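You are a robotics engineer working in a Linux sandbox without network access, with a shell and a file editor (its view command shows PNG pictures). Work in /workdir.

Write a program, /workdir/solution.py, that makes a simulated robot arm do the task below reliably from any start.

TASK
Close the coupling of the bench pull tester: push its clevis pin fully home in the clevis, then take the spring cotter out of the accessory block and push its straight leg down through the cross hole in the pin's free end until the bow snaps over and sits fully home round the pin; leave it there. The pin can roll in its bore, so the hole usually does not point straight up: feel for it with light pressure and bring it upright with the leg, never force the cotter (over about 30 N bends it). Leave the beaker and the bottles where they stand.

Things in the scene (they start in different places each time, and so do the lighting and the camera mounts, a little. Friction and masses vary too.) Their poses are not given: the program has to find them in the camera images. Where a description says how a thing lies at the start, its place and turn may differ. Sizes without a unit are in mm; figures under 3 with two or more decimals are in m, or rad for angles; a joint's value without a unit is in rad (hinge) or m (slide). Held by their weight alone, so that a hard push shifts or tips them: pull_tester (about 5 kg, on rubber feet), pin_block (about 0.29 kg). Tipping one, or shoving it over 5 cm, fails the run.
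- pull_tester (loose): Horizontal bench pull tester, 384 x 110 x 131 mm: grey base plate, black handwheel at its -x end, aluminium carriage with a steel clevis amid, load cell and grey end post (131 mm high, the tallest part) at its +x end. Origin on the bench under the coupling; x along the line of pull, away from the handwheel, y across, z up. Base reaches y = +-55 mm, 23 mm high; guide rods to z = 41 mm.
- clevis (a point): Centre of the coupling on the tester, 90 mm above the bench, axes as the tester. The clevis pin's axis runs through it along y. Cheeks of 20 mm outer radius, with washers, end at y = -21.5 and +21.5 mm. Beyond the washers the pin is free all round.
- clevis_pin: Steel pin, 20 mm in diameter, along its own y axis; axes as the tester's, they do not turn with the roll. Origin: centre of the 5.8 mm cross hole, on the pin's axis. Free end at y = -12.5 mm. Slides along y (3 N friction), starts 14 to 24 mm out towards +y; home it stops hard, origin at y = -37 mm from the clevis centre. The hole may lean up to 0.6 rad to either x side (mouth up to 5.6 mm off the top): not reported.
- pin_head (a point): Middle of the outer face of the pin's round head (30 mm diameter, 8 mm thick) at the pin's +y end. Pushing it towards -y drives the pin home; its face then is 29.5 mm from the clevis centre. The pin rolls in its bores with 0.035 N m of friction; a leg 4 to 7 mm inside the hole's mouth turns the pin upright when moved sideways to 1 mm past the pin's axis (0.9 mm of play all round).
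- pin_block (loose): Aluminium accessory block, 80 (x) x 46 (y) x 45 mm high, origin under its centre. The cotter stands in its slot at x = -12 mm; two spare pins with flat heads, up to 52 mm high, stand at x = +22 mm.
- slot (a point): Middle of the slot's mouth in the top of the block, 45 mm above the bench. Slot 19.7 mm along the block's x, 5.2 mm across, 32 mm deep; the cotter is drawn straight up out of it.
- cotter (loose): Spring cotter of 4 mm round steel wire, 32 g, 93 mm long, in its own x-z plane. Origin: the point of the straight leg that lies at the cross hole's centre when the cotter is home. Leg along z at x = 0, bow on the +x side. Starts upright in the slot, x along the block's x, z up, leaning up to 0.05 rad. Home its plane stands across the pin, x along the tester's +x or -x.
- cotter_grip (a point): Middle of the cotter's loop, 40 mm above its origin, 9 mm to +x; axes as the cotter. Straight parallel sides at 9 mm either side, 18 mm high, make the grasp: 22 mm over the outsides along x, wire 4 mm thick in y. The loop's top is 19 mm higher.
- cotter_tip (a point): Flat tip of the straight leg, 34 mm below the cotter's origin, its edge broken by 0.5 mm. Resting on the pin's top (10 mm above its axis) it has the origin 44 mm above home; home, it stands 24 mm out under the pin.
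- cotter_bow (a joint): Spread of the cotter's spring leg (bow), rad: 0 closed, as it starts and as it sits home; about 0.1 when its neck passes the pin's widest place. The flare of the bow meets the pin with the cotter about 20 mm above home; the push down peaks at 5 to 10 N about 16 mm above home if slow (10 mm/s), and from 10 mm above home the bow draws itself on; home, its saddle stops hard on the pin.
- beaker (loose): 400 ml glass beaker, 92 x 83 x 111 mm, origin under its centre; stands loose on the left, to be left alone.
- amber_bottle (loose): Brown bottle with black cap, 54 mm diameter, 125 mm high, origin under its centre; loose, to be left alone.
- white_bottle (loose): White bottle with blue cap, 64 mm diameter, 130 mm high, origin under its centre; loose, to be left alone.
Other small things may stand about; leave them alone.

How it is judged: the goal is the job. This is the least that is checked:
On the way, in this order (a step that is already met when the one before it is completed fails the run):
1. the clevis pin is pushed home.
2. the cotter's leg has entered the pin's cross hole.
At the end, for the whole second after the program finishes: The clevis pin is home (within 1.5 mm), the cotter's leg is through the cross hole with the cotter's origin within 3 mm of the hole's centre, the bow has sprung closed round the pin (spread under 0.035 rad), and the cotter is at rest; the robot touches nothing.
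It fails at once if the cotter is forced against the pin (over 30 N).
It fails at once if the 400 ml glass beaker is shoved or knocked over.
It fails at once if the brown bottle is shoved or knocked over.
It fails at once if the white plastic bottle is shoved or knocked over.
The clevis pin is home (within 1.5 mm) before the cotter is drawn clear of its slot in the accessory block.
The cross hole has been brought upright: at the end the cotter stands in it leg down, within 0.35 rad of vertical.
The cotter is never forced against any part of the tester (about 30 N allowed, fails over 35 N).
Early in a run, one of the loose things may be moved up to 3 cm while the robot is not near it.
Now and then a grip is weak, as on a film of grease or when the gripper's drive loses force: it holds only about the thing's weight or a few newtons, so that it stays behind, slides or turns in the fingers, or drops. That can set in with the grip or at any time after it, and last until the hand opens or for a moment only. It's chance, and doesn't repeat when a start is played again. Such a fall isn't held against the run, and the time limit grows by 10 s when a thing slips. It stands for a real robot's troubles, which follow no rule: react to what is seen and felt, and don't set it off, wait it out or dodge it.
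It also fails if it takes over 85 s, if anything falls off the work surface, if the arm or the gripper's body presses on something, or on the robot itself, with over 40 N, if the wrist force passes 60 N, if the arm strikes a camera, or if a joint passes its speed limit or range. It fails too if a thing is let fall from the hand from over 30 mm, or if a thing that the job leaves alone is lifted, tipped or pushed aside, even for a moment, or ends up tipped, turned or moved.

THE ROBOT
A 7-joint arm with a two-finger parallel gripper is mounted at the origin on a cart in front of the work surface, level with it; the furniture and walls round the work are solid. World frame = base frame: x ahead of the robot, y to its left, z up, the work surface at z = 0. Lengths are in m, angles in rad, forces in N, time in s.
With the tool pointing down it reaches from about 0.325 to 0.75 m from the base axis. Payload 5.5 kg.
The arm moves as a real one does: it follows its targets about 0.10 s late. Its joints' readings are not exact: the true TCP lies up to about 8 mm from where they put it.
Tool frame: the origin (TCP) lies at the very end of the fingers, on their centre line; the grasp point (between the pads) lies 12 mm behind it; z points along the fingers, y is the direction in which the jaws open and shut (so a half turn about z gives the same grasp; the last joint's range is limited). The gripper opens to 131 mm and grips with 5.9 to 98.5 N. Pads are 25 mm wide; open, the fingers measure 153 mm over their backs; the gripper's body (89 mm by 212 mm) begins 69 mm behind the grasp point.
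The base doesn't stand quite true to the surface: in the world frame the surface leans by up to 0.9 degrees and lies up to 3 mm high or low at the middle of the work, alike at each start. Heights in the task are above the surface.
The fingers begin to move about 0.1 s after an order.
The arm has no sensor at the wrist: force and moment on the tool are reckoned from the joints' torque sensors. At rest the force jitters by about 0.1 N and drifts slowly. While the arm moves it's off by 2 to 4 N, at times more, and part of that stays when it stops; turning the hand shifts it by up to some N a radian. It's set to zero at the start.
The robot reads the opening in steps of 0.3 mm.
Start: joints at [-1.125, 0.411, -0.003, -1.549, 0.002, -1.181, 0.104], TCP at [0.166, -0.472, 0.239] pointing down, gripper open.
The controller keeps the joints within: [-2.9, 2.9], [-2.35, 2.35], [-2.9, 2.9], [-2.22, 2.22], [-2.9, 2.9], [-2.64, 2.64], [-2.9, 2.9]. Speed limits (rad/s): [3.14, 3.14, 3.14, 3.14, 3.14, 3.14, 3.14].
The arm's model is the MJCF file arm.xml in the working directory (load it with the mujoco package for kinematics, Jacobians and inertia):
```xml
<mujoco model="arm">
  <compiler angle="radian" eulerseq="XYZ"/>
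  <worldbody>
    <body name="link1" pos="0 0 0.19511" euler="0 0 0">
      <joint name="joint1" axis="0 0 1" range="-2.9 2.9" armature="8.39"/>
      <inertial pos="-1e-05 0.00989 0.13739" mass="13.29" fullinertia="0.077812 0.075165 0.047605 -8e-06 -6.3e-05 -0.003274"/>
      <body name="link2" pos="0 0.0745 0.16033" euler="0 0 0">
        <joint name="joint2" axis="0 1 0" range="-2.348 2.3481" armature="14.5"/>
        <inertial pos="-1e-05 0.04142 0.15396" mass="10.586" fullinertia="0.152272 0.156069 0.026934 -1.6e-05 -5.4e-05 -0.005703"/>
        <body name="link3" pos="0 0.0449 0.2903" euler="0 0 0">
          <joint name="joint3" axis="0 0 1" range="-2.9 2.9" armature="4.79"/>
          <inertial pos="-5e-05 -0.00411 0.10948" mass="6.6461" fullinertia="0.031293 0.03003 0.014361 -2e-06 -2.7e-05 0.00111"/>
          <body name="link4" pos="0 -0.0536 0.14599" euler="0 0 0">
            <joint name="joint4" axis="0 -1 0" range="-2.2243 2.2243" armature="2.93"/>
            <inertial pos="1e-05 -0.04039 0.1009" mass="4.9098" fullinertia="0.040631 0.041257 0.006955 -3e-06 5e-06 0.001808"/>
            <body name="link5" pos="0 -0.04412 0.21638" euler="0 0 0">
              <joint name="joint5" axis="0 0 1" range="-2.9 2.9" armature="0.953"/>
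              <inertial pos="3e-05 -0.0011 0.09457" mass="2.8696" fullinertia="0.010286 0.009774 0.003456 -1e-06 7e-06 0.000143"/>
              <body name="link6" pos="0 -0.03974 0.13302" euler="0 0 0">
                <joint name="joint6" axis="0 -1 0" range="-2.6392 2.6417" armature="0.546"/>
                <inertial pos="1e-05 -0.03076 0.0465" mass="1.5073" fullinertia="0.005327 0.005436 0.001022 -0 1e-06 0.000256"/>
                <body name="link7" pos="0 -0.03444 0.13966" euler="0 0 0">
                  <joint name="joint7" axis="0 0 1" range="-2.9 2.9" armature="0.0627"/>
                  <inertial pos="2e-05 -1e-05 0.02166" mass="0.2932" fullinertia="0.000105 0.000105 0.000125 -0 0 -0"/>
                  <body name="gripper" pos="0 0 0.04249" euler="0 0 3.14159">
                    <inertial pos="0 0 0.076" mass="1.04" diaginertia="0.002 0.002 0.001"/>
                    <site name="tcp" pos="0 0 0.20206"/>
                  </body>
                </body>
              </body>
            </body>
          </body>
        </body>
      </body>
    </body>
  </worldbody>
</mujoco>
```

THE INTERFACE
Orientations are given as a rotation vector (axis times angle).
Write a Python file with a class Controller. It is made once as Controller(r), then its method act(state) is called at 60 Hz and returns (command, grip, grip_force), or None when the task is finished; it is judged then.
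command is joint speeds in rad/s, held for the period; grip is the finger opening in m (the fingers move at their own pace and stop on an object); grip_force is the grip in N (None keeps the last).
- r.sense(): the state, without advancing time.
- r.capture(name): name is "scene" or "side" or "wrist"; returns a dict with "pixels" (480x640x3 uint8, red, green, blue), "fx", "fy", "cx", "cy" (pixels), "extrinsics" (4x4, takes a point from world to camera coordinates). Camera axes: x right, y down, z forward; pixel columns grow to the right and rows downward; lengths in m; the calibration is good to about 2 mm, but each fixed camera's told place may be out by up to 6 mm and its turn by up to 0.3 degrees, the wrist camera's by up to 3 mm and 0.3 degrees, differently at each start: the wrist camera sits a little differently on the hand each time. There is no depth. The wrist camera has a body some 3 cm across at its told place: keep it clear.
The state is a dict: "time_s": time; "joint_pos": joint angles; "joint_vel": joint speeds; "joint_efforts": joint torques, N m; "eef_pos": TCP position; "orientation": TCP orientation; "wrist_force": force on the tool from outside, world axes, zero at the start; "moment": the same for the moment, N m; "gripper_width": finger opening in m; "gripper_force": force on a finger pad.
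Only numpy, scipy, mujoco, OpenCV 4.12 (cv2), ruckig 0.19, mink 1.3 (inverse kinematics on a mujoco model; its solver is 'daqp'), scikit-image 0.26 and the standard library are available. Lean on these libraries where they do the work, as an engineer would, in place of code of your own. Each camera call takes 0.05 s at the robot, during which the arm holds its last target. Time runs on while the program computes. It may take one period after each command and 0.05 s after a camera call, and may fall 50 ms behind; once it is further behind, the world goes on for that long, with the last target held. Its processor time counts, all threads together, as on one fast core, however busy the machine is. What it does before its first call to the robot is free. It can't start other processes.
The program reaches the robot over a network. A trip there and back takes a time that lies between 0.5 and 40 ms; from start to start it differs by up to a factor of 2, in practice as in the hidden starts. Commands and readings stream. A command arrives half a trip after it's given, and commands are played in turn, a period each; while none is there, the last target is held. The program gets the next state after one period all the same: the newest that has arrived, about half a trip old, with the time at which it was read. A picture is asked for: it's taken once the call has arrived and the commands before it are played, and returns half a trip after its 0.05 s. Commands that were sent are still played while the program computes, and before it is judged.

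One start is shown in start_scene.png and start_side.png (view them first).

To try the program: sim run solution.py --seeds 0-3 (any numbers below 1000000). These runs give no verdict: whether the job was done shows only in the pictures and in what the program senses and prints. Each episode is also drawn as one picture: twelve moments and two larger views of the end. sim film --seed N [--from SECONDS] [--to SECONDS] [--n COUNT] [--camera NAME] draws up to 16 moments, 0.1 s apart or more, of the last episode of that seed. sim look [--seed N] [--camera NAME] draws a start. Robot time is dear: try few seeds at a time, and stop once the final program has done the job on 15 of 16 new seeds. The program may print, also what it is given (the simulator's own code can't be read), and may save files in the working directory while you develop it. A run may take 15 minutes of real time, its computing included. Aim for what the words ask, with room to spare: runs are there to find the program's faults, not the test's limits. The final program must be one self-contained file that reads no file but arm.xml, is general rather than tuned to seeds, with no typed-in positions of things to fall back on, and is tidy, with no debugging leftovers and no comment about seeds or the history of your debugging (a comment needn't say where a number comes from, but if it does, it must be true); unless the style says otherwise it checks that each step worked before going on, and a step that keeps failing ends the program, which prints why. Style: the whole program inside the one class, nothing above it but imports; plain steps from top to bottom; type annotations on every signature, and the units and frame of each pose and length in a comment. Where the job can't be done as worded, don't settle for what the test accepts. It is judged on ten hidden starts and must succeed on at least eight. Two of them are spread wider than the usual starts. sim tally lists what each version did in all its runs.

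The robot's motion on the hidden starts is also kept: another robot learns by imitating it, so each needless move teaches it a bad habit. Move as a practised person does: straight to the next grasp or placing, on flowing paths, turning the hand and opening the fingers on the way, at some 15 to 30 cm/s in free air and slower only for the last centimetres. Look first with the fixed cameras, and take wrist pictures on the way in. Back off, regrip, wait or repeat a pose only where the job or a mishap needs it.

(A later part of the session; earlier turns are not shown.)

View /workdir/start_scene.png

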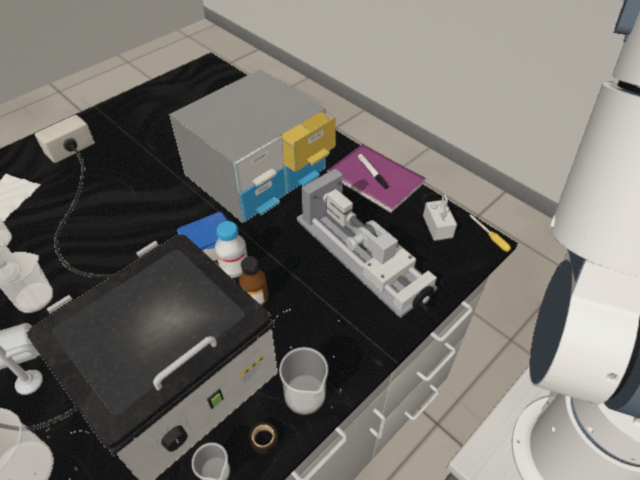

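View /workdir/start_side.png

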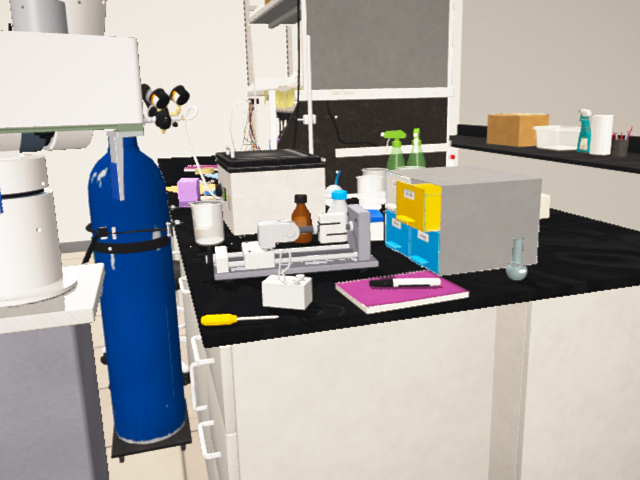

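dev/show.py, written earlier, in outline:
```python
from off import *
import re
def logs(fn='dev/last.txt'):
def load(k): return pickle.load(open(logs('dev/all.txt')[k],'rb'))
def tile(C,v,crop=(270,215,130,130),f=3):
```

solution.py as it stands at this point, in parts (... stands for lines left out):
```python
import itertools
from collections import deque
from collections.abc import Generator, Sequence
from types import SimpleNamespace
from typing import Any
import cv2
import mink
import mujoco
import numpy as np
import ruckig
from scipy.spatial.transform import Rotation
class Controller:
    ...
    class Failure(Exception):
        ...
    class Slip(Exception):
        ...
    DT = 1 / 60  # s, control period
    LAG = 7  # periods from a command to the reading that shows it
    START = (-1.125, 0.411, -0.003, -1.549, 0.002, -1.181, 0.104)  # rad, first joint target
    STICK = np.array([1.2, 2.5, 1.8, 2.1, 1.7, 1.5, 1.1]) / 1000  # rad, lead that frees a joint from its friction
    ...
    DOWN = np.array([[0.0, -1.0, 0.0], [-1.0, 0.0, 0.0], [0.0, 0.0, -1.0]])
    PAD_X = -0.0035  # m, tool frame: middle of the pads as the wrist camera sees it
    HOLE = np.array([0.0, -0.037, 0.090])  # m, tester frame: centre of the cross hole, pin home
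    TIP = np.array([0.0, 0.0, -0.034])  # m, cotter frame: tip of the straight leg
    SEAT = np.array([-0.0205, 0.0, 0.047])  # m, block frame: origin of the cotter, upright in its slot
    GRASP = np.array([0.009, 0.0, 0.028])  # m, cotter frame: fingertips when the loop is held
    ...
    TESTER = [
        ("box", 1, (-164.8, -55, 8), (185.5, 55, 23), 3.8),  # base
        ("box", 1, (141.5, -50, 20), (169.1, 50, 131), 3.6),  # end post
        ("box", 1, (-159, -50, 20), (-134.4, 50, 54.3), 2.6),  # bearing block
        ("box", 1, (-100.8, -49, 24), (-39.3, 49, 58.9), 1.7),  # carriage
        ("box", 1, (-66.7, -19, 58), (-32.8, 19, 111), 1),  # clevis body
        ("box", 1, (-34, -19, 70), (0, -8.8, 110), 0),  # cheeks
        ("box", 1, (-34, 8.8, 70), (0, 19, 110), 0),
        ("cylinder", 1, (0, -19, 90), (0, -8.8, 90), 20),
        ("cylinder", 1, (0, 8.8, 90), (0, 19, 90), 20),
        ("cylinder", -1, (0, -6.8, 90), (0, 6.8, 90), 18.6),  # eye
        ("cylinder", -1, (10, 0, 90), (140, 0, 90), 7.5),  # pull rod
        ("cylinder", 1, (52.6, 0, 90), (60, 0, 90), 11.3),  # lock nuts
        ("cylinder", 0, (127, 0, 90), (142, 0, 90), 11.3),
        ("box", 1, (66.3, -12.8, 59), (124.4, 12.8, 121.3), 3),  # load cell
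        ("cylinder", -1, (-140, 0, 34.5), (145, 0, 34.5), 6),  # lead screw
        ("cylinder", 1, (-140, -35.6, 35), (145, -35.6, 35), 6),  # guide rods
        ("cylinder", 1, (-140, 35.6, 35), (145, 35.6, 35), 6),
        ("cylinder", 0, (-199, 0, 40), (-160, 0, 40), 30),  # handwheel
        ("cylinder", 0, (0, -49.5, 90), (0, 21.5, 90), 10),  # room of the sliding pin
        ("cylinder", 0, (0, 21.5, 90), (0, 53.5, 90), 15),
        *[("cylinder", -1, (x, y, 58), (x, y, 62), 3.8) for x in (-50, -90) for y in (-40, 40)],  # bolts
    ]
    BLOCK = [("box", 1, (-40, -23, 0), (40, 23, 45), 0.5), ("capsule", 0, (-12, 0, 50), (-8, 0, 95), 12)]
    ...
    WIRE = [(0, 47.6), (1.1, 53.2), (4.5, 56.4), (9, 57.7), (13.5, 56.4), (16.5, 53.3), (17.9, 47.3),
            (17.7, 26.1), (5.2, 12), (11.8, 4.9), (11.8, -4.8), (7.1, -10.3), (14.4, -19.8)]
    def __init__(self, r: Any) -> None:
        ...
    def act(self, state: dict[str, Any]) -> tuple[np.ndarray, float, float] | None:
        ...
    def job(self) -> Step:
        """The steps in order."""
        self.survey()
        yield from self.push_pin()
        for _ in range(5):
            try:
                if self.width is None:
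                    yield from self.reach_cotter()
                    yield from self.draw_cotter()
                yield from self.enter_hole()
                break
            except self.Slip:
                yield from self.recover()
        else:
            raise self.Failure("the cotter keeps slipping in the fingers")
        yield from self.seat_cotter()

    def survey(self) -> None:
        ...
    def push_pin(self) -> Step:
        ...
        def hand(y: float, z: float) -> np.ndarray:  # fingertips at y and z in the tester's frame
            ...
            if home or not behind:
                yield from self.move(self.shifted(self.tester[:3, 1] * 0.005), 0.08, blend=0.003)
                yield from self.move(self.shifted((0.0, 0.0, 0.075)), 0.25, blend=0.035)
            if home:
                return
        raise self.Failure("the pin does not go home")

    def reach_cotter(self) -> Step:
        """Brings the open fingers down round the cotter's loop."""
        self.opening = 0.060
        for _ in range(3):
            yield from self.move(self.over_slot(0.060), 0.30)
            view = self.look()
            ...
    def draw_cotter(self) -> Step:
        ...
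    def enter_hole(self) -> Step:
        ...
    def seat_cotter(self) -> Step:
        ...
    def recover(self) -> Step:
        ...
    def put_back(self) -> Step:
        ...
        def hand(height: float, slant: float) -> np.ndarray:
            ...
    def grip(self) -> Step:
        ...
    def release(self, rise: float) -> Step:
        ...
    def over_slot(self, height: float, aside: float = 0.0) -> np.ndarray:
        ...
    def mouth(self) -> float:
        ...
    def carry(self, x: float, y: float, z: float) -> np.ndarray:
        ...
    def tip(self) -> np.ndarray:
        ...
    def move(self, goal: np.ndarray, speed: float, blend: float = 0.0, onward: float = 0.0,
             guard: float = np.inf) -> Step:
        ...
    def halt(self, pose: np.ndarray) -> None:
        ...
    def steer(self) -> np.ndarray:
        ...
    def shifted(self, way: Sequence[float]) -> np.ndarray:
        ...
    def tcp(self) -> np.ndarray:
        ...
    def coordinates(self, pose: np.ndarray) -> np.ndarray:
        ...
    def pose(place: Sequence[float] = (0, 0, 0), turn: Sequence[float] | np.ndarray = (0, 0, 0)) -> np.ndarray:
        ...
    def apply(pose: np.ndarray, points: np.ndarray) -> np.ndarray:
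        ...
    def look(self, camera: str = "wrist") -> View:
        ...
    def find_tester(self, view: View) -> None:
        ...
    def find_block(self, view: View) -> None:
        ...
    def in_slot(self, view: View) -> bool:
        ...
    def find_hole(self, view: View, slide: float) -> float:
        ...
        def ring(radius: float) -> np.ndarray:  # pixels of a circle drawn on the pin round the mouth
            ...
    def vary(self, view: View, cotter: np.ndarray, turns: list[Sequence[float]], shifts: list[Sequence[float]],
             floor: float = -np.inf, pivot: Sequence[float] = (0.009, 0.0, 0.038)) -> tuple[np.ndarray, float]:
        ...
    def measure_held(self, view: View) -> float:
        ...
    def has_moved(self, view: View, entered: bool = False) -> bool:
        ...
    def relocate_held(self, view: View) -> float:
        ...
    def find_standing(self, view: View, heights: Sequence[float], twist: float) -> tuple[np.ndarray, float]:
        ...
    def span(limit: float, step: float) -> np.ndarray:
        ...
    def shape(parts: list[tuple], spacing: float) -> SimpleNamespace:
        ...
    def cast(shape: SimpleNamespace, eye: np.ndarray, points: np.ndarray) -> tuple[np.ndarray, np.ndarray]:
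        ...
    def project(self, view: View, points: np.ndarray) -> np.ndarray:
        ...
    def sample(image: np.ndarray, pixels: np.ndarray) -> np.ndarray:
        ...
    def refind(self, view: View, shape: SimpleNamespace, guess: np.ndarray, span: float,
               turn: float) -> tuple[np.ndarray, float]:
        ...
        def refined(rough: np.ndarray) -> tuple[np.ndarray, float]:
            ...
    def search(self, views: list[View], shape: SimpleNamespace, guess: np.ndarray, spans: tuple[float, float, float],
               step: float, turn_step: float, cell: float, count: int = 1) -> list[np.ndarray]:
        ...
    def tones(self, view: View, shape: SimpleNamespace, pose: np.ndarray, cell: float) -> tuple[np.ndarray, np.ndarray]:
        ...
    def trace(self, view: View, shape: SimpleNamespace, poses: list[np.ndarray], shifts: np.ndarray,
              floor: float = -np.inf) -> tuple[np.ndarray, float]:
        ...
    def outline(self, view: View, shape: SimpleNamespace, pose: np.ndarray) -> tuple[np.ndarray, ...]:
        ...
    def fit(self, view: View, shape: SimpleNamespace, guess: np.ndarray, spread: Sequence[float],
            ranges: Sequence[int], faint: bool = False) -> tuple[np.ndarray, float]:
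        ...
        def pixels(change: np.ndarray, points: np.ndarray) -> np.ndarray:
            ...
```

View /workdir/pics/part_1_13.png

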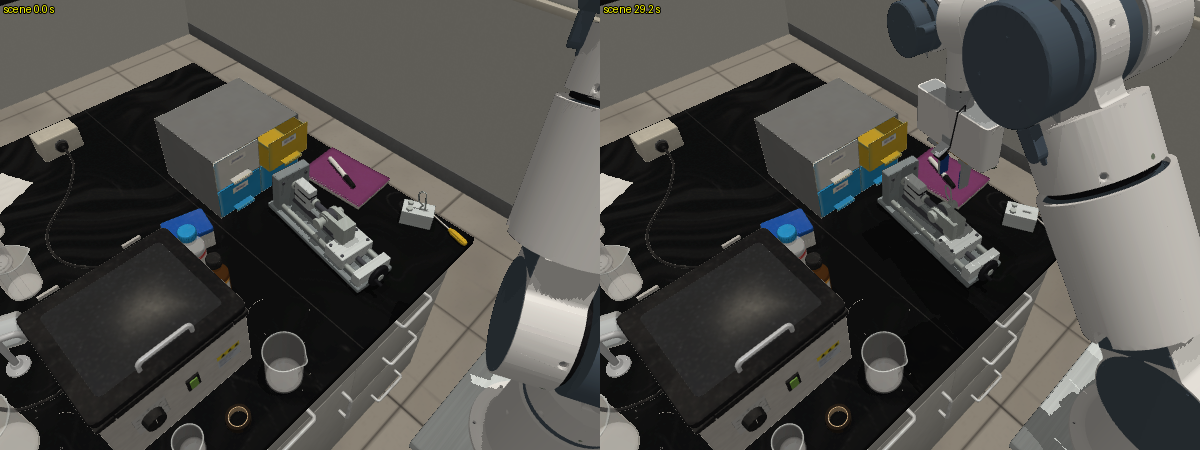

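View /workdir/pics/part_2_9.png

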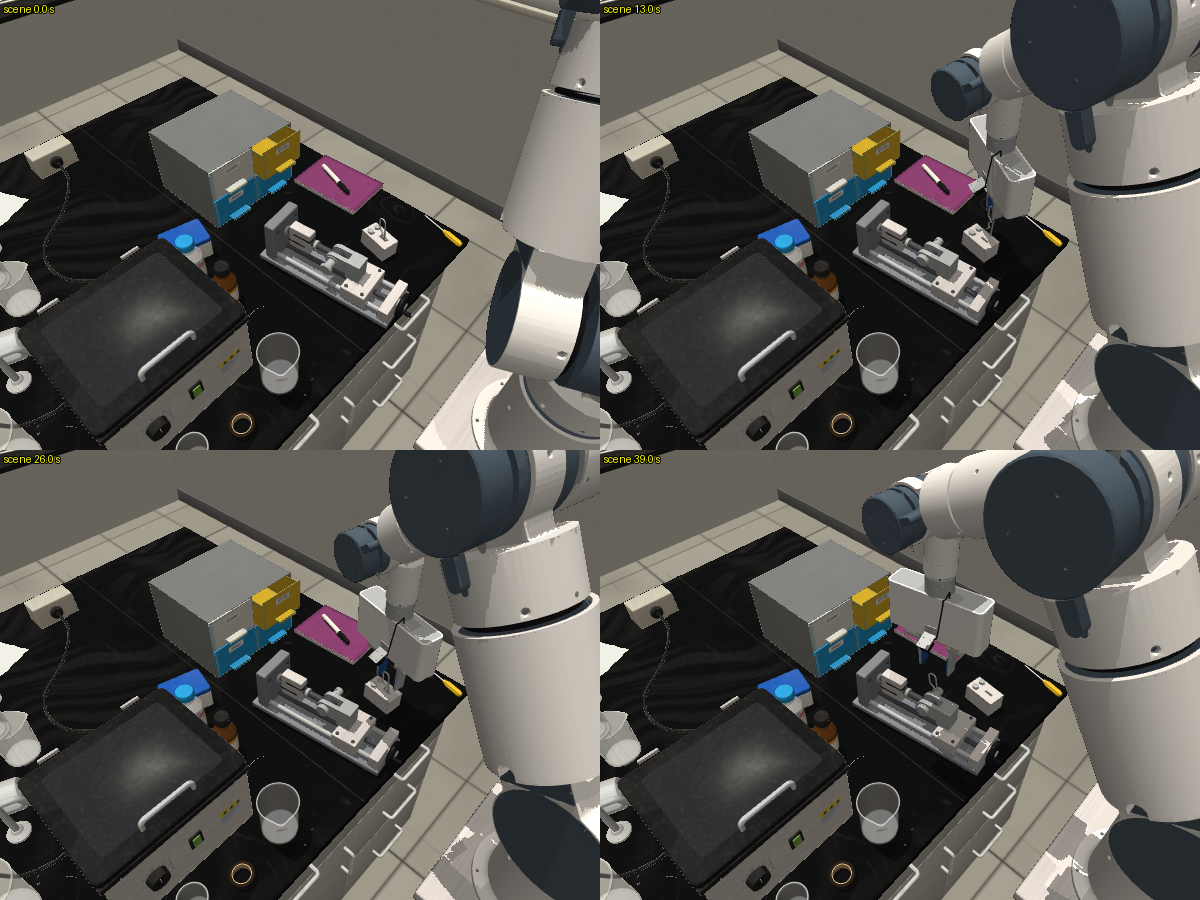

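```bash
cd /workdir; python -c "
import cv2,numpy as np
a=cv2.imread('pics/part_2_9.png');f=[a[:450,:600],a[:450,600:],a[450:,:600],a[450:,600:]]
b=cv2.imread('pics/part_1_13.png');g=[b[:,:600],b[:,600:]]
d=lambda x,y:np.clip(cv2.absdiff(x,y).astype(int)*4,0,255).astype(np.uint8)
o=np.vstack([np.hstack([d(f[0],f[1]),d(f[1],f[2])]),np.hstack([d(f[2],f[3]),d(g[0],g[1])])])
cv2.imwrite('pics/a.png',cv2.resize(o,None,fx=1.5,fy=1.5))"; grep -n -A60 "^seed 9: ran (39" dev/all.txt | cut -c1-160
```

View /workdir/pics/a.png

```text
379:seed 9: ran (39.31 s, 1.94 s of it while the program computed)
380-  peaks (forces smoothed over 0.04 s; joint_speed as a share of its limit): {'wrist_N': 14.36, 'joint_speed': 0.41}
381-  printed:
382-    2.76 tester 0.88 [19.93  9.16 -0.35  0.59  0.85 -0.38]
383-    4.86 guard push_pin 7.0
384-    4.86 tester 0.87 [-0.04  0.16  0.59  0.2   0.13  0.03]
385-    4.86 hole lean 0.480 out -0.30 m 1.00 tcp [-0.26 42.57 89.2 ]
386-    6.54 block 0.99 [ 4.75  0.91 -0.31  0.04  0.12 -2.45]
387-    7.36 block 1.00 [ 0.58  1.08 -1.56  0.04  0.1  -0.19]
388-    8.94 cotter 0.90 [ -9.82  11.93 -68.52   8.6   -1.7   32.06]
389-    8.94 held  [14.04 14.04  8.76]
390-    9.87 tester 0.78 [ 2.01  1.87 -1.75  0.45 -0.33  0.14]
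391-    9.87 hole lean 0.352 out 4.50 m 0.83 tcp [ 10.59 -46.61 188.65]
392-    9.87 held  [11.25 11.25  7.18]
393-    10.07 SLIP 10.889294722583145 0.019584
394-    10.99 block 0.98 [-5.17 -0.41  1.66  0.09  0.06  3.7 ]
395-    10.99 relocated 0.87 [-10.92  11.48 -70.09   8.25  -0.38  38.01]
396-    12.47 block 0.94 [ 0.77  0.38 -0.53 -0.    0.04 -0.05]
397-    12.47 held  [13.83 13.74  8.63]
398-    17.87 block 1.00 [-1.73 -0.53  0.36  0.03  0.03  0.35]
399-    18.65 block 0.96 [-0.17 -0.09 -0.66  0.03  0.06 -0.16]
400-    19.27 SLIP 18.856317101453897 0.021024
401-    20.40 block 0.98 [-5.92  0.63  1.02  0.03  0.04  4.18]
402-    20.40 relocated 0.89 [ -7.87   3.04 -66.     0.97  -3.35  14.07]
403-    21.80 block 0.98 [ 0.21 -0.25 -0.67  0.03  0.02 -0.18]
404-    21.80 held  [15.12 14.84 10.  ]
405-    26.98 block 0.99 [-1.07 -0.11  0.41  0.    0.02  0.23]
406-    27.77 block 0.97 [-0.18 -0.06 -0.59  0.01  0.04 -0.19]
407-    29.11 cotter 0.97 [ -7.79   4.17 -64.09  -1.43  -3.56   0.1 ]
408-    29.11 held  [15.42 15.42 12.33]
409-    30.08 tester 0.84 [-0.72 -0.84  0.92 -0.16  0.03 -0.01]
410-    30.08 hole lean 0.432 out -0.30 m 0.93 tcp [ 14.61 -35.84 179.28]
411-    30.08 held  [12.46 12.46  7.32]
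412-    33.67 held  [11.01 11.01  7.24]
413-    36.98 guard seat_cotter 8.0
414-    37.77 tester 0.82 [ 0.08 -0.33  0.35 -0.17 -0.05 -0.09]
415-    37.77 standing 8.61 [ 0.5  -0.5  -0.06 -2.5  14.   -0.17]
416-    37.77 standing 6.48 [ 2.23 -0.9  15.83  2.5  14.    0.17]
417-    LOG /workdir/data/run_15800980.pkl
418-seed 9 drawn, picture: /workdir/pics/film_35_9.png
419-1 run
420-seed 12: ran (33.47 s, 1.88 s of it while the program computed)
421-  peaks (forces smoothed over 0.04 s; joint_speed as a share of its limit): {'wrist_N': 13.0, 'joint_speed': 0.56}
422-  printed:
423-    2.72 tester 0.87 [-16.93  17.26   0.77   0.93   0.59  -0.7 ]
424-    4.82 guard push_pin 7.0
425-    4.82 tester 0.83 [-0.09 -0.61  0.52  0.1   0.07 -0.02]
426-    4.82 hole lean -0.256 out -0.30 m 1.00 tcp [-0.09 43.46 89.33]
427-    6.66 block 1.00 [ 6.44  3.66  1.29  0.15 -0.07  0.36]
428-    7.44 block 0.97 [-0.32  0.16 -0.52  0.21 -0.09 -0.02]
429-    8.13 SLIP 21.960574456024915 0.020736
430-    9.75 block 0.98 [-2.48  4.35  0.61  0.11 -0.04 -4.11]
431-    10.53 block 0.97 [-0.38 -0.06 -0.5   0.09 -0.04 -0.11]
432-    11.12 SLIP 18.853453011879537 0.021024
433-    12.25 block 1.00 [-1.87  0.35  1.11  0.08 -0.04 -0.06]
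434-    12.25 relocated 0.98 [ -5.63   1.13 -66.48  -4.57  -4.24  -0.22]
435-    13.62 block 0.98 [ 0.07 -0.25 -0.62  0.04  0.02 -0.04]
436-    13.62 held  [16.78 16.78 12.03]
437-    18.69 block 0.98 [-0.89  0.16  0.12 -0.01 -0.03  0.09]
438-    19.47 block 0.97 [-0.36  0.04 -0.55  0.08 -0.03 -0.12]
439-    20.81 cotter 0.97 [ -8.34   3.45 -63.6   -2.73  -0.66  -0.1 ]
```

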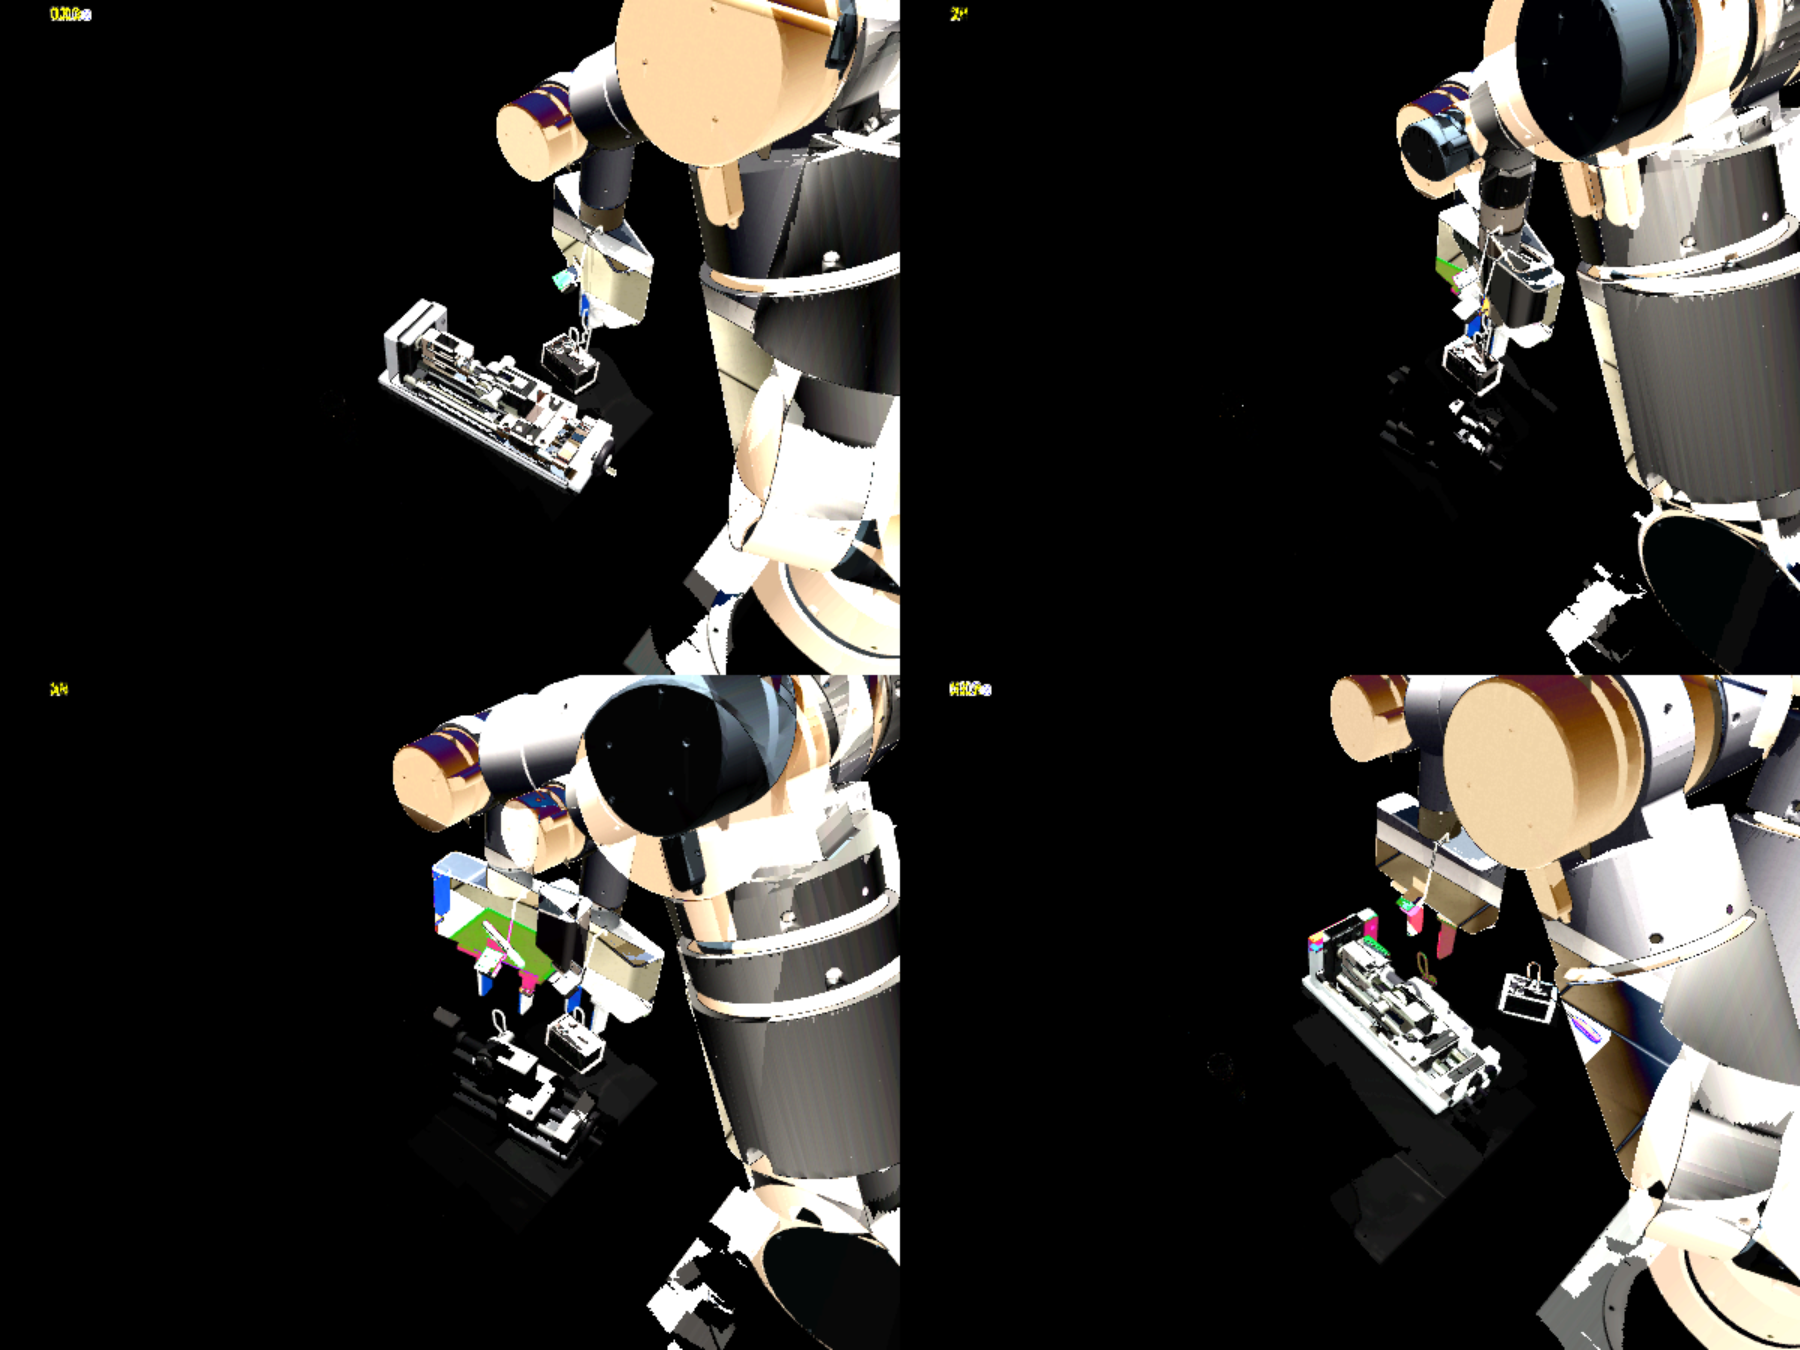

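```bash
cd /workdir/dev; cat off.py; cat > blk.py <<'E'
from show import *
C=Controller(None);T=[]
for k in (13,14,15,16,17,18):
    d=load(k);V=d['V']
    R=[v for v in V if v['where']=='reach_cotter'][:2]
    for v in R:
        B=v['fits'][0][1]
        vv=dict(v);vv['gray']=v['pixels'].min(axis=2).astype(np.float32);vv['free']=np.ones((480,640),np.float32)
        C.block=B
        P,s=C.vary(vv,B@C.pose(C.SEAT),[C.span(.06,.01),np.arange(-.1,.25,.01),[0]],[C.span(.005,.0005),C.span(.001,.001),[0]],B[2,3]+.045,C.TIP)
        Q=np.linalg.inv(B)@P
        print(k,'score %.1f'%s,'tip',(C.apply(Q,C.TIP)*1000).round(1),'loop',(C.apply(Q,np.array([.009,0,.04]))*1000).round(1),'rot',cv2.Rodrigues(Q[:3,:3])[0].ravel().round(3),'tcp',((np.linalg.inv(B)@v['tool'])[:3,3]*1000).round(1))
        im=cv2.resize(v['pixels'],None,fx=3,fy=3,interpolation=cv2.INTER_CUBIC);draw(C,vv,C.cotter_shape,P,3,(255,0,0),im);draw(C,vv,C.block_shape,B,3,(0,255,0),im)
        if k<17:T.append(im[360:1080,600:1400])
    if k in(14,16):
        t=R[1]['t']
        for l in [l for l in d['L'] if t-.05<l['time_s']<t+1.0][::2]:
            print('  %.2f'%l['time_s'],((np.linalg.inv(B)@np.r_[l['eef_pos'],1])[:3]*1000).round(1),(B[:3,:3].T@l['wrist_force']).round(1),'%.1f %.0f'%(l['gripper_width']*1000,l['gripper_force']))
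save('a.png',cv2.resize(grid(T,4),None,fx=.6,fy=.6,interpolation=cv2.INTER_AREA))
E
python blk.py
```

View /workdir/pics/a.png

```text
from c import *
import sys,os,time
os.chdir('/workdir');sys.path.insert(0,'/workdir')
from solution import Controller
class Fake:
    def __init__(s,d): s.d=d
    def capture(s,n): return s.d[n]
yaw=lambda T:round(float(np.arctan2(T[1,0],T[0,0])),3)
def draw(C,v,sh,T,f=2,col=(0,255,0),im=None):
    if im is None: im=cv2.resize(v['pixels'],None,fx=f,fy=f,interpolation=cv2.INTER_CUBIC)
    for uv in C.project(v,C.apply(T,C.outline(v,sh,T)[0])): cv2.circle(im,tuple(((uv+.5)*f).astype(int)),1,col,-1)
    return im
13 score 11.6 tip [-20.5   0.   13. ] loop [-2.  -0.7 85.2] rot [0.01  0.13  0.001] tcp [-18.1  -5.4 135.9]
13 score 14.9 tip [-21.5  -1.   13.2] loop [-1.5 -0.3 85. ] rot [-0.01   0.15  -0.001] tcp [-13.5  -3.3  75. ]
14 score 11.9 tip [-20.    0.   12.9] loop [-2.2 -0.7 85.3] rot [0.01  0.12  0.001] tcp [-10.9  -3.8 137.1]
14 score 14.6 tip [-20.5  -1.   13. ] loop [-2.  -0.3 85.2] rot [-0.01   0.13  -0.001] tcp [-12.5  -3.1  75. ]
  7.75 [-12.2  -3.3  77. ] [0.5 1.9 0.1] 59.9 0
  7.78 [-12.5  -3.1  75.2] [-1.7  0.9 -1.4] 59.9 0
  7.88 [-12.   -3.7  74.6] [-0.9  0.5  0.4] 59.9 0
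  7.91 [-11.7  -3.9  74.9] [-0.5  0.1  1.9] 59.9 0
  7.94 [-11.6  -3.9  74.8] [0.2 0.2 1.1] 59.9 0
  7.97 [-11.9  -3.7  74.5] [ 0.8  0.4 -0.7] 58.2 0
  8.01 [-11.9  -3.7  74.5] [ 0.6  0.6 -0.2] 53.6 0
  8.04 [-11.7  -3.9  74.7] [ 1.1 -0.2 -0.4] 47.2 0
  8.07 [-11.5  -3.8  74.8] [1.2 0.3 0.2] 40.0 0
  8.11 [-11.6  -3.5  74.6] [0.9 0.5 0.5] 32.5 0
  8.14 [-11.6  -3.4  74.5] [0.5 1.4 0.6] 25.1 0
  8.18 [-11.5  -3.4  74.5] [ 1.2  0.9 -0. ] 20.7 60
  8.21 [-11.5  -3.5  74.6] [ 1.4  0.7 -0. ] 20.4 60
  8.24 [-11.6  -3.5  74.6] [ 0.8  0.8 -0.4] 20.4 60
  8.28 [-11.5  -3.4  74.5] [ 0.7  0.9 -0.4] 20.4 60
  8.31 [-11.6  -3.3  74.5] [0.4 1.7 0.2] 20.4 60
  8.34 [-11.5  -3.2  74.5] [-0.1  2.4  0.8] 20.4 60
  8.38 [-11.4  -3.3  74.6] [-0.2  1.8  1. ] 20.4 60
  8.41 [-11.7  -3.   74.6] [0.8 0.1 0.3] 20.4 60
  8.44 [-12.8  -2.1  75.2] [ 1.9  0.9 -1.6] 20.4 60
  8.47 [-14.6  -0.8  77.2] [ 0.2  1.  -1.8] 20.4 60
  8.51 [-15.7  -0.2  80.8] [-0.5  1.8 -2.5] 20.4 60
  8.54 [-15.4  -0.6  85.8] [-0.5  1.  -1.8] 20.4 60
  8.57 [-14.5  -1.4  91.6] [ 0.2  1.2 -2.1] 20.4 60
  8.61 [-13.6  -2.2  97.7] [-0.6  1.5 -0.1] 20.4 60
  8.64 [-13.   -2.7 103.4] [-0.5  0.2 -0.2] 20.4 60
  8.68 [-12.8  -3.  108.8] [-0.3  1.1 -0.4] 20.4 60
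  8.71 [-12.9  -3.  113.9] [0.3 0.2 0.2] 20.4 60
  8.74 [-13.   -2.9 118.9] [ 0.6  0.1 -1.8] 20.4 60
  8.78 [-13.3  -2.5 123.9] [ 0.7  0.8 -1.8] 20.4 60
15 score 9.1 tip [-19.   -1.   12.8] loop [-1.9 -1.7 85.4] rot [0.01  0.11  0.001] tcp [-20.6   1.1 134.7]
15 score 14.5 tip [-20.5   1.   13. ] loop [-2.  -1.2 85.2] rot [0.03  0.13  0.002] tcp [-12.9  -2.1  77. ]
16 score 9.0 tip [-21.   -0.   13.1] loop [-1.8 -0.7 85.1] rot [0.01  0.14  0.001] tcp [-11.3   0.7 137.8]
16 score 14.4 tip [-19.5   1.   12.9] loop [-1.7 -0.4 85.3] rot [0.02  0.12  0.001] tcp [-12.5  -2.9  76.3]
  8.00 [-12.2  -2.9  78.7] [-0.5 -1.5  0.1] 59.9 0
  8.03 [-12.5  -2.9  76.7] [-0.7  0.  -0.5] 59.9 0
  8.12 [-12.4  -3.6  75.2] [-0.6 -0.7 -1.1] 59.9 0
  8.16 [-12.2  -3.8  75.3] [-1.4 -0.3 -0.8] 59.9 0
  8.19 [-12.1  -3.9  75.3] [-1.3 -0.2 -0.3] 59.9 0
  8.22 [-12.1  -3.8  75.2] [-1.3  0.  -0.3] 58.2 0
  8.26 [-12.2  -3.8  75.2] [-0.7 -0.2 -0.1] 53.6 0
  8.29 [-12.2  -3.9  75.3] [-0.6  0.5  0.1] 47.2 0
  8.32 [-12.1  -4.   75.3] [-0.5  0.4  0.5] 40.0 0
  8.36 [-12.1  -3.9  75.3] [-0.5  0.1  0.4] 32.5 0
  8.39 [-12.2  -3.8  75.2] [-1.3  0.2 -0.4] 25.1 0
  8.43 [-12.2  -3.9  75.3] [-1.1  0.6 -0.6] 20.4 60
  8.46 [-12.1  -4.   75.3] [-1.5  1.2 -0.9] 20.4 60
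  8.49 [-12.1  -3.9  75.2] [-2.1  1.3 -0.8] 20.4 60
  8.53 [-12.   -3.9  75.2] [-1.9  0.8 -1.6] 20.4 60
  8.56 [-11.8  -3.9  75.2] [-1.1  0.6 -0.7] 20.4 60
  8.59 [-11.8  -3.9  75.2] [-1.5  0.8 -0.7] 20.4 60
  8.62 [-11.9  -3.8  75.2] [-1.3  0.8 -0.4] 20.4 60
  8.66 [-12.3  -3.2  75.2] [-2.  -0.9 -0.9] 20.4 60
  8.69 [-13.6  -1.8  75.9] [ 1.  -1.6 -1. ] 20.4 60
  8.72 [-15.3  -0.1  77.9] [-0.4 -0.1 -1. ] 20.4 60
  8.76 [-16.1   0.5  81.5] [-2.7 -0.8 -0.5] 20.4 60
  8.79 [-15.7   0.   86.3] [ 0.6  0.2 -2.6] 20.4 60
  8.82 [-15.1  -0.5  91.5] [ 0.2 -1.2  0.3] 20.4 60
  8.86 [-14.6  -0.9  96.8] [-0.1 -0.7  1.6] 20.4 60
  8.89 [-14.5  -1.2 102. ] [-0.4 -1.  -0.2] 20.4 60
  8.93 [-14.4  -1.4 107.2] [-2.1 -1.   0.4] 20.4 60
  8.96 [-14.3  -1.5 112.4] [-0.9 -1.8 -0.8] 20.4 60
  8.99 [-14.3  -1.5 117.4] [-0.8  0.1  0.5] 20.4 60
  9.03 [-14.5  -1.1 122.5] [0.4 0.2 0.4] 20.4 60
17 score 12.0 tip [-20.5  -1.   13. ] loop [-1.3 -0.3 85. ] rot [-0.01   0.14  -0.001] tcp [ -9.   -3.  137.2]
17 score 15.1 tip [-22.   -1.   13.2] loop [-1.3 -0.3 84.9] rot [-0.01   0.16  -0.001] tcp [-12.8  -3.7  74.9]
18 score 12.3 tip [-20.   1.  13.] loop [-1.5 -0.4 85.1] rot [0.02  0.13  0.001] tcp [-14.1  -9.1 136. ]
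18 score 15.3 tip [-20.5   0.   13. ] loop [-2.  -0.7 85.2] rot [0.01  0.13  0.001] tcp [-12.9  -5.4  76. ]
```

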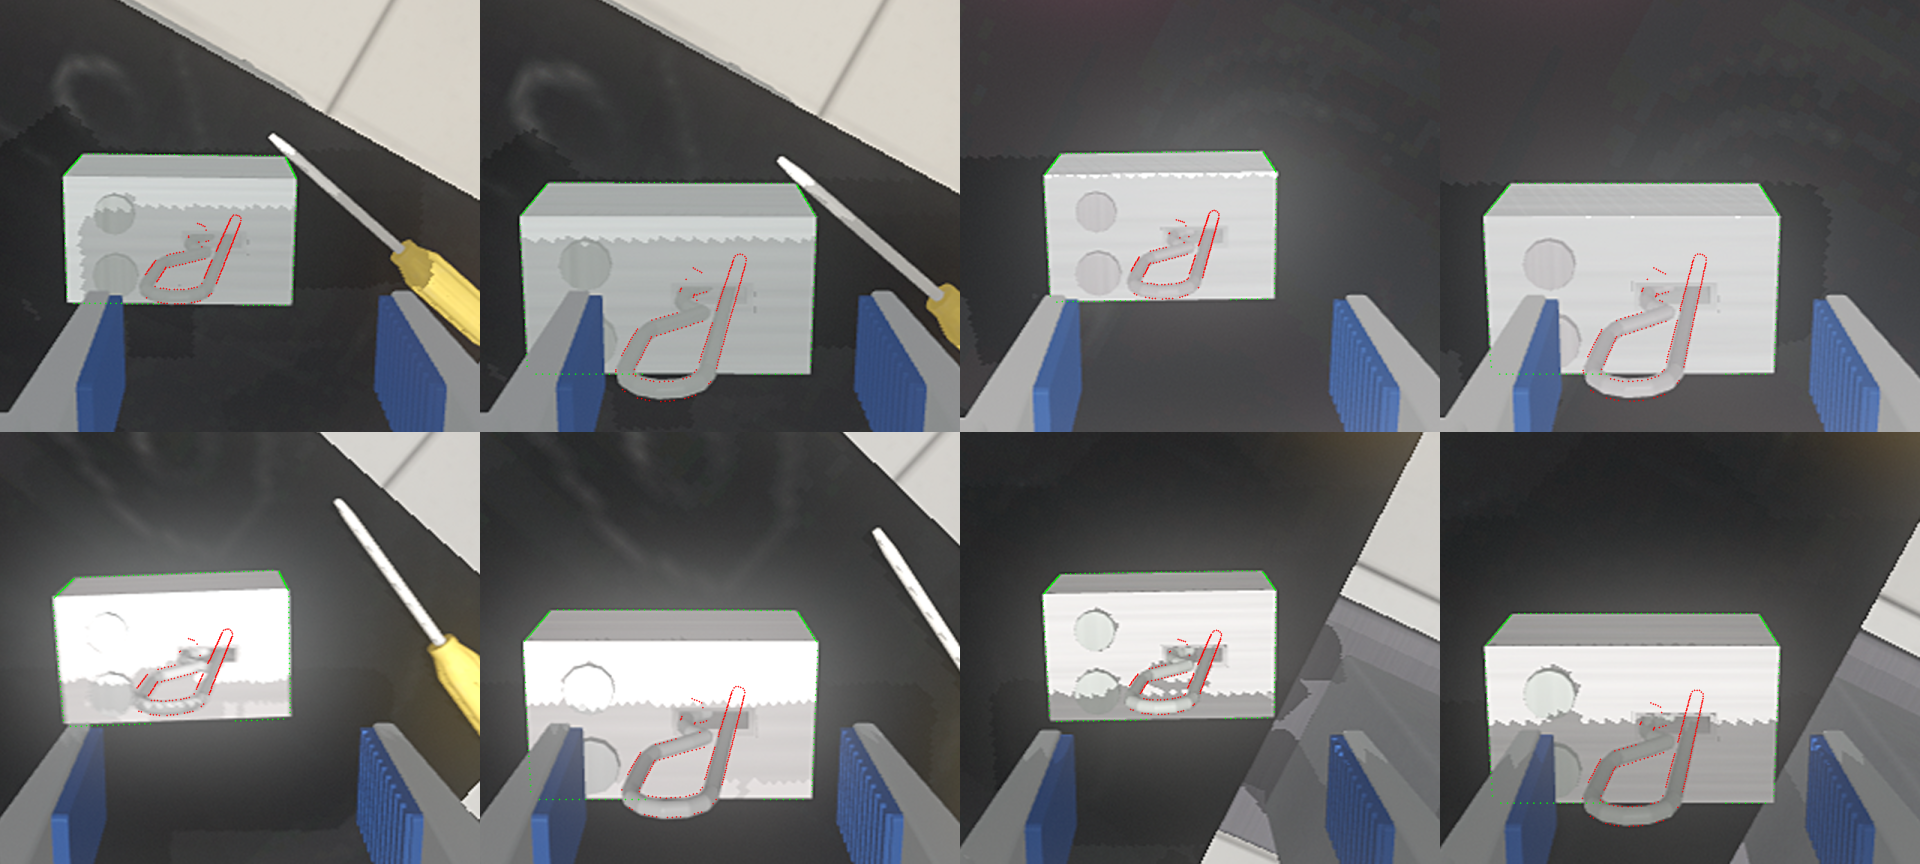

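```bash
cd /workdir/dev; cat ident.py; cat > blk2.py <<'E'
from show import *
np.set_printoptions(precision=1,suppress=True,linewidth=220)
d=load(14);L=d['L']
i0=[i for i,l in enumerate(L) if l['where']=='draw_cotter'][0]
q0=L[i0-1]['q'];m0=L[i0-1]['joint_pos']
for i in range(i0-2,i0+40,2):
    l=L[i];print('%.2f'%l['time_s'],'cmd',(l['q']-q0)*1000,'meas',(np.array(l['joint_pos'])-m0)*1000,'tau',np.array(l['joint_efforts'])-L[i0-1]['joint_efforts'])
E
python blk2.py; python -c "import matplotlib; print(matplotlib.__version__)"; ls ../data | wc -l
```

```text
from show import *
from scipy.optimize import least_squares
D=[load(k)['L'] for k in (4,5,6)]
for j in range(7):
    data=[]
    for L in D:
        t=np.array([l['time_s'] for l in L]);qm=np.array([l['joint_pos'][j] for l in L]);qc=np.array([l['q'][j] for l in L])
        tt=np.arange(1.5,12.5,1/120);data.append((np.interp(tt,t,qm),np.interp(tt,t,qc),tt))
    def sim(p,qm,qc,tt):
        d,tau,db,ti=p;x=np.interp(tt-d,tt,qc);y=x.copy();a=1-np.exp(-1/120/tau)
        f=x[0];q=qm[0];I=0
        for i in range(len(x)):
            f+=a*(x[i]-f);u=f+I;q=min(max(q,u-db/1000),u+db/1000);I+=(f-q)/ti/120;y[i]=q
        return y
    def res(p):
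        r=[]
        for n,(qm,qc,tt) in enumerate(data):
            v=cv2.blur(abs(np.gradient(qc))[:,None]*120,(1,61))[:,0];r.append((sim([p[n],*p[3:]],qm,qc,tt)-qm)*1000/(1+v/.03))
        return np.hstack(r)
    p=least_squares(res,[.08,.08,.08,.04,1.5,.3],bounds=([0,0,0,.005,0,.03],[.2,.2,.2,.2,10,5]),diff_step=.02,loss='soft_l1',f_scale=.3).x
    print(j+1,p,res(p).std(),res([*p[:4],0,1]).std())
8.18 cmd [-0.  0.  0.  0. -0. -0. -0.] meas [-0.   0.1  0.1 -0.1 -0.1  0.1 -0. ] tau [ 0.4  0.6  0.5  0.1 -0.1 -0.  -0. ]
8.21 cmd [-0. -0.  0.  0.  0. -0. -0.] meas [ 0.  -0.1 -0.1 -0.  -0.   0.   0. ] tau [ 0.  -0.5  0.1 -0.1  0.1 -0.   0. ]
8.24 cmd [-0.2 -0.2  0.   0.3  0.3 -0.5 -0.4] meas [-0.  -0.1 -0.1 -0.1  0.  -0.  -0. ] tau [ 0.1 -1.6  0.3  0.   0.2 -0.1 -0.1]
8.28 cmd [-0.4 -1.1  0.   0.8  0.5 -2.  -0.7] meas [-0.   0.   0.  -0.1  0.1  0.  -0. ] tau [-0.8 -3.   0.1  0.2  0.2 -0.1 -0. ]
8.31 cmd [-0.6 -3.   0.   1.9  0.7 -5.1 -1. ] meas [-0.   0.1  0.  -0.2  0.3 -0.  -0. ] tau [-2.3 -7.2 -0.1  1.   0.1 -0.7 -0. ]
8.34 cmd [ -0.9  -6.4   0.    3.7   0.9 -10.5  -1.3] meas [ 0.  -0.  -0.  -0.2  0.6 -0.  -0.4] tau [ -3.7 -17.9  -0.4   3.    0.   -1.9   0.2]
8.38 cmd [ -1.1 -11.4   0.    6.3   1.1 -18.1  -1.6] meas [-0.1 -0.1  0.  -0.   0.8  0.  -0.7] tau [ -2.4 -38.2  -0.3   6.3   0.1  -4.8   0.1]
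8.41 cmd [ -1.3 -17.5   0.    9.5   1.3 -27.5  -1.9] meas [-0.3 -0.2  0.2 -0.   1.  -1.2 -1. ] tau [ -1.8 -52.1  -0.2  11.7   0.3  -6.3   0.1]
8.44 cmd [ -1.5 -24.2   0.   13.3   1.5 -38.2  -2.2] meas [-0.7 -1.5  0.4 -0.2  1.4 -5.6 -1.2] tau [ -1.6 -62.2  -1.2  19.   -0.   -6.6   0.2]
8.47 cmd [ -1.7 -31.2   0.   17.5   1.7 -49.4  -2.5] meas [ -1.1  -4.9   0.3  -0.1   1.9 -13.9  -1.6] tau [ -0.5 -65.2  -1.   22.1  -0.2  -5.6  -0.1]
8.51 cmd [ -1.9 -38.1   0.   21.8   1.9 -60.7  -2.7] meas [ -1.5 -10.4   0.1   2.    2.2 -24.1  -1.9] tau [ -0.5 -61.6  -1.5  23.8  -0.4  -4.5  -0. ]
8.54 cmd [ -2.1 -44.9   0.   26.3   2.1 -72.   -3. ] meas [ -1.9 -17.5   0.    6.2   2.3 -34.4  -2.1] tau [  0.3 -53.1  -1.3  21.8  -0.1  -4.4  -0. ]
8.57 cmd [ -2.3 -51.6   0.   30.9   2.2 -83.5  -3.2] meas [ -2.  -25.6   0.   11.4   2.4 -45.   -2.4] tau [ -0.1 -41.3  -1.4  18.5  -0.   -4.5  -0. ]
8.61 cmd [ -2.4 -58.2   0.   35.5   2.3 -94.7  -3.2] meas [ -2.1 -33.9  -0.1  16.7   2.4 -55.6  -2.6] tau [ -1.1 -32.3  -1.1  17.4  -0.   -4.5   0.1]
8.64 cmd [  -2.3  -64.9    0.    40.1    2.2 -106.    -3.1] meas [ -2.2 -41.8  -0.1  21.7   2.5 -66.5  -2.9] tau [ -0.8 -28.4  -0.5  16.7   0.2  -4.8  -0. ]
8.68 cmd [  -1.8  -72.4    0.    44.     2.2 -117.4   -2.5] meas [ -2.4 -49.1  -0.1  26.3   2.6 -77.6  -3.1] tau [ -1.1 -28.3  -1.   17.4  -0.   -4.6   0. ]
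8.71 cmd [  -0.5  -81.1   -0.    47.6    2.2 -129.7   -1.2] meas [ -2.6 -56.1  -0.2  30.7   2.7 -88.9  -3.1] tau [  0.2 -32.1  -0.9  17.    0.1  -4.8   0. ]
8.74 cmd [   1.   -90.4    0.    51.8    2.1 -143.1    0.4] meas [  -2.6  -62.9   -0.2   35.     2.6 -100.2   -3.1] tau [  4.3 -39.3  -1.   17.6  -0.   -4.8   0.1]
8.78 cmd [   2.6  -99.7    0.    56.5    2.1 -157.1    2. ] meas [  -2.6  -70.1   -0.1   38.9    2.7 -111.7   -3.1] tau [ 11.  -43.8  -1.   18.2  -0.1  -5.    0.4]
8.81 cmd [   4.2 -108.8    0.    61.3    2.1 -171.     3.7] meas [  -2.5  -77.9   -0.    42.6    2.8 -124.1   -3.1] tau [ 19.1 -45.3  -0.7  19.9  -0.1  -5.    0.9]
8.84 cmd [   5.8 -117.2    0.    65.9    2.  -184.     5.3] meas [  -2.5  -86.5   -0.1   46.6    2.8 -137.2   -3.1] tau [ 24.4 -42.   -0.8  20.3  -0.1  -4.8   1.5]
42
Traceback (most recent call last):
  File "<string>", line 1, in <module>
    import matplotlib; print(matplotlib.__version__)
    ^^^^^^^^^^^^^^^^^
ModuleNotFoundError: No module named 'matplotlib'
```

```bash
cd /workdir; cat > dev/t_lift.txt <<'E'

class Controller(Controller):
    def job(s):
        s.survey(); s.opening=.06
        yield from s.move(s.over_slot(.11),.3)
        for name,pre,creep,acc,prec in [('A',0,0,1,False),('B',0,0,1,True),('C',0,.002,1,True),('D',0,0,.25,True),('E',.0015,0,.25,True),('F',.0015,0,.5,True),('G',0,.002,.25,True),('H',.003,0,.25,True),('I',0,0,.12,True)]:
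            s.precise=False; s.plan.max_acceleration=[1.]*3+[4.]*3; s.trim=np.zeros(3)
            yield from s.move(s.over_slot(.06),.13)
            for _ in range(6): yield
            s.precise=prec
            t=s.state['time_s']
            if pre: yield from s.move(s.shifted((0,0,pre)),.01)
            while s.state['time_s']<t+.36: yield
            n=len(s.L); t=s.state['time_s']; p0=s.target[:3,3].copy()
            if creep: yield from s.move(s.shifted((0,0,creep)),.012,onward=.012)
            s.plan.max_acceleration=[acc]*3+[4.]*3
            yield from s.move(s.over_slot(.10),.15,onward=np.sqrt(acc*.06))
            T=s.state['time_s']-t; s.precise=False; s.plan.max_acceleration=[1.]*3+[4.]*3
            yield from s.move(s.over_slot(.13),.2)
            for _ in range(8): yield
            P=np.array([s.apply(np.linalg.inv(s.block),np.array(l['eef_pos'])+s.pose(turn=l['orientation'])[:3,2]*.05) for l in s.L[n:]]); P=(P-P[0])*1000; P=P[P[:,2]<32]
            print(name,'T %.2f'%T,'x',P[:,0].min().round(1),P[:,0].max().round(1),'y',P[:,1].min().round(1),P[:,1].max().round(1),'at z',P[np.hypot(*P[:,:2].T).argmax(),2].round(1))
E
cat solution.py dev/wrap.txt dev/t_lift.txt > dev/logged.py; sim run dev/logged.py --seeds 14-15 | grep -v picture
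```

```text
seed 14: ran (24.51 s, 0.19 s of it while the program computed)
  peaks (forces smoothed over 0.04 s; joint_speed as a share of its limit): {'wrist_N': 2.59, 'joint_speed': 0.21}
  printed:
    A T 0.42 x -4.2 0.0 y -0.0 3.4 at z 4.0
    B T 0.42 x -1.5 0.8 y 0.0 2.4 at z 4.8
    C T 0.60 x -0.8 0.7 y -0.2 0.8 at z 0.7
    D T 0.60 x -1.2 0.0 y 0.0 1.1 at z 1.3
    E T 0.58 x 0.0 1.0 y -0.6 0.0 at z 31.6
    F T 0.45 x 0.0 0.7 y -1.1 0.0 at z 30.3
    G T 0.75 x -0.6 1.4 y 0.0 1.2 at z 30.7
    H T 0.57 x 0.0 1.7 y -0.6 0.5 at z 31.8
    I T 0.83 x -1.1 0.0 y -0.1 0.9 at z 0.9
    LOG /workdir/data/run_16230852.pkl
seed 15: ran (24.02 s, 0.16 s of it while the program computed)
  peaks (forces smoothed over 0.04 s; joint_speed as a share of its limit): {'wrist_N': 2.56, 'joint_speed': 0.2}
  printed:
    A T 0.42 x -2.1 0.0 y 0.0 4.8 at z 4.4
    B T 0.42 x -1.2 0.1 y 0.0 2.9 at z 4.4
    C T 0.60 x -0.7 0.0 y -0.5 1.5 at z 0.4
    D T 0.60 x -0.2 1.3 y -0.0 1.8 at z 1.8
    E T 0.58 x -0.1 0.4 y -0.9 0.1 at z 31.5
    F T 0.45 x 0.0 0.5 y -1.1 0.0 at z 30.2
    G T 0.75 x -0.9 0.0 y -0.1 1.4 at z 1.2
    H T 0.57 x 0.0 1.3 y -1.1 0.0 at z 30.0
    I T 0.83 x -0.7 0.0 y -0.3 1.4 at z 0.8
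    LOG /workdir/data/run_16229981.pkl
2 run
```

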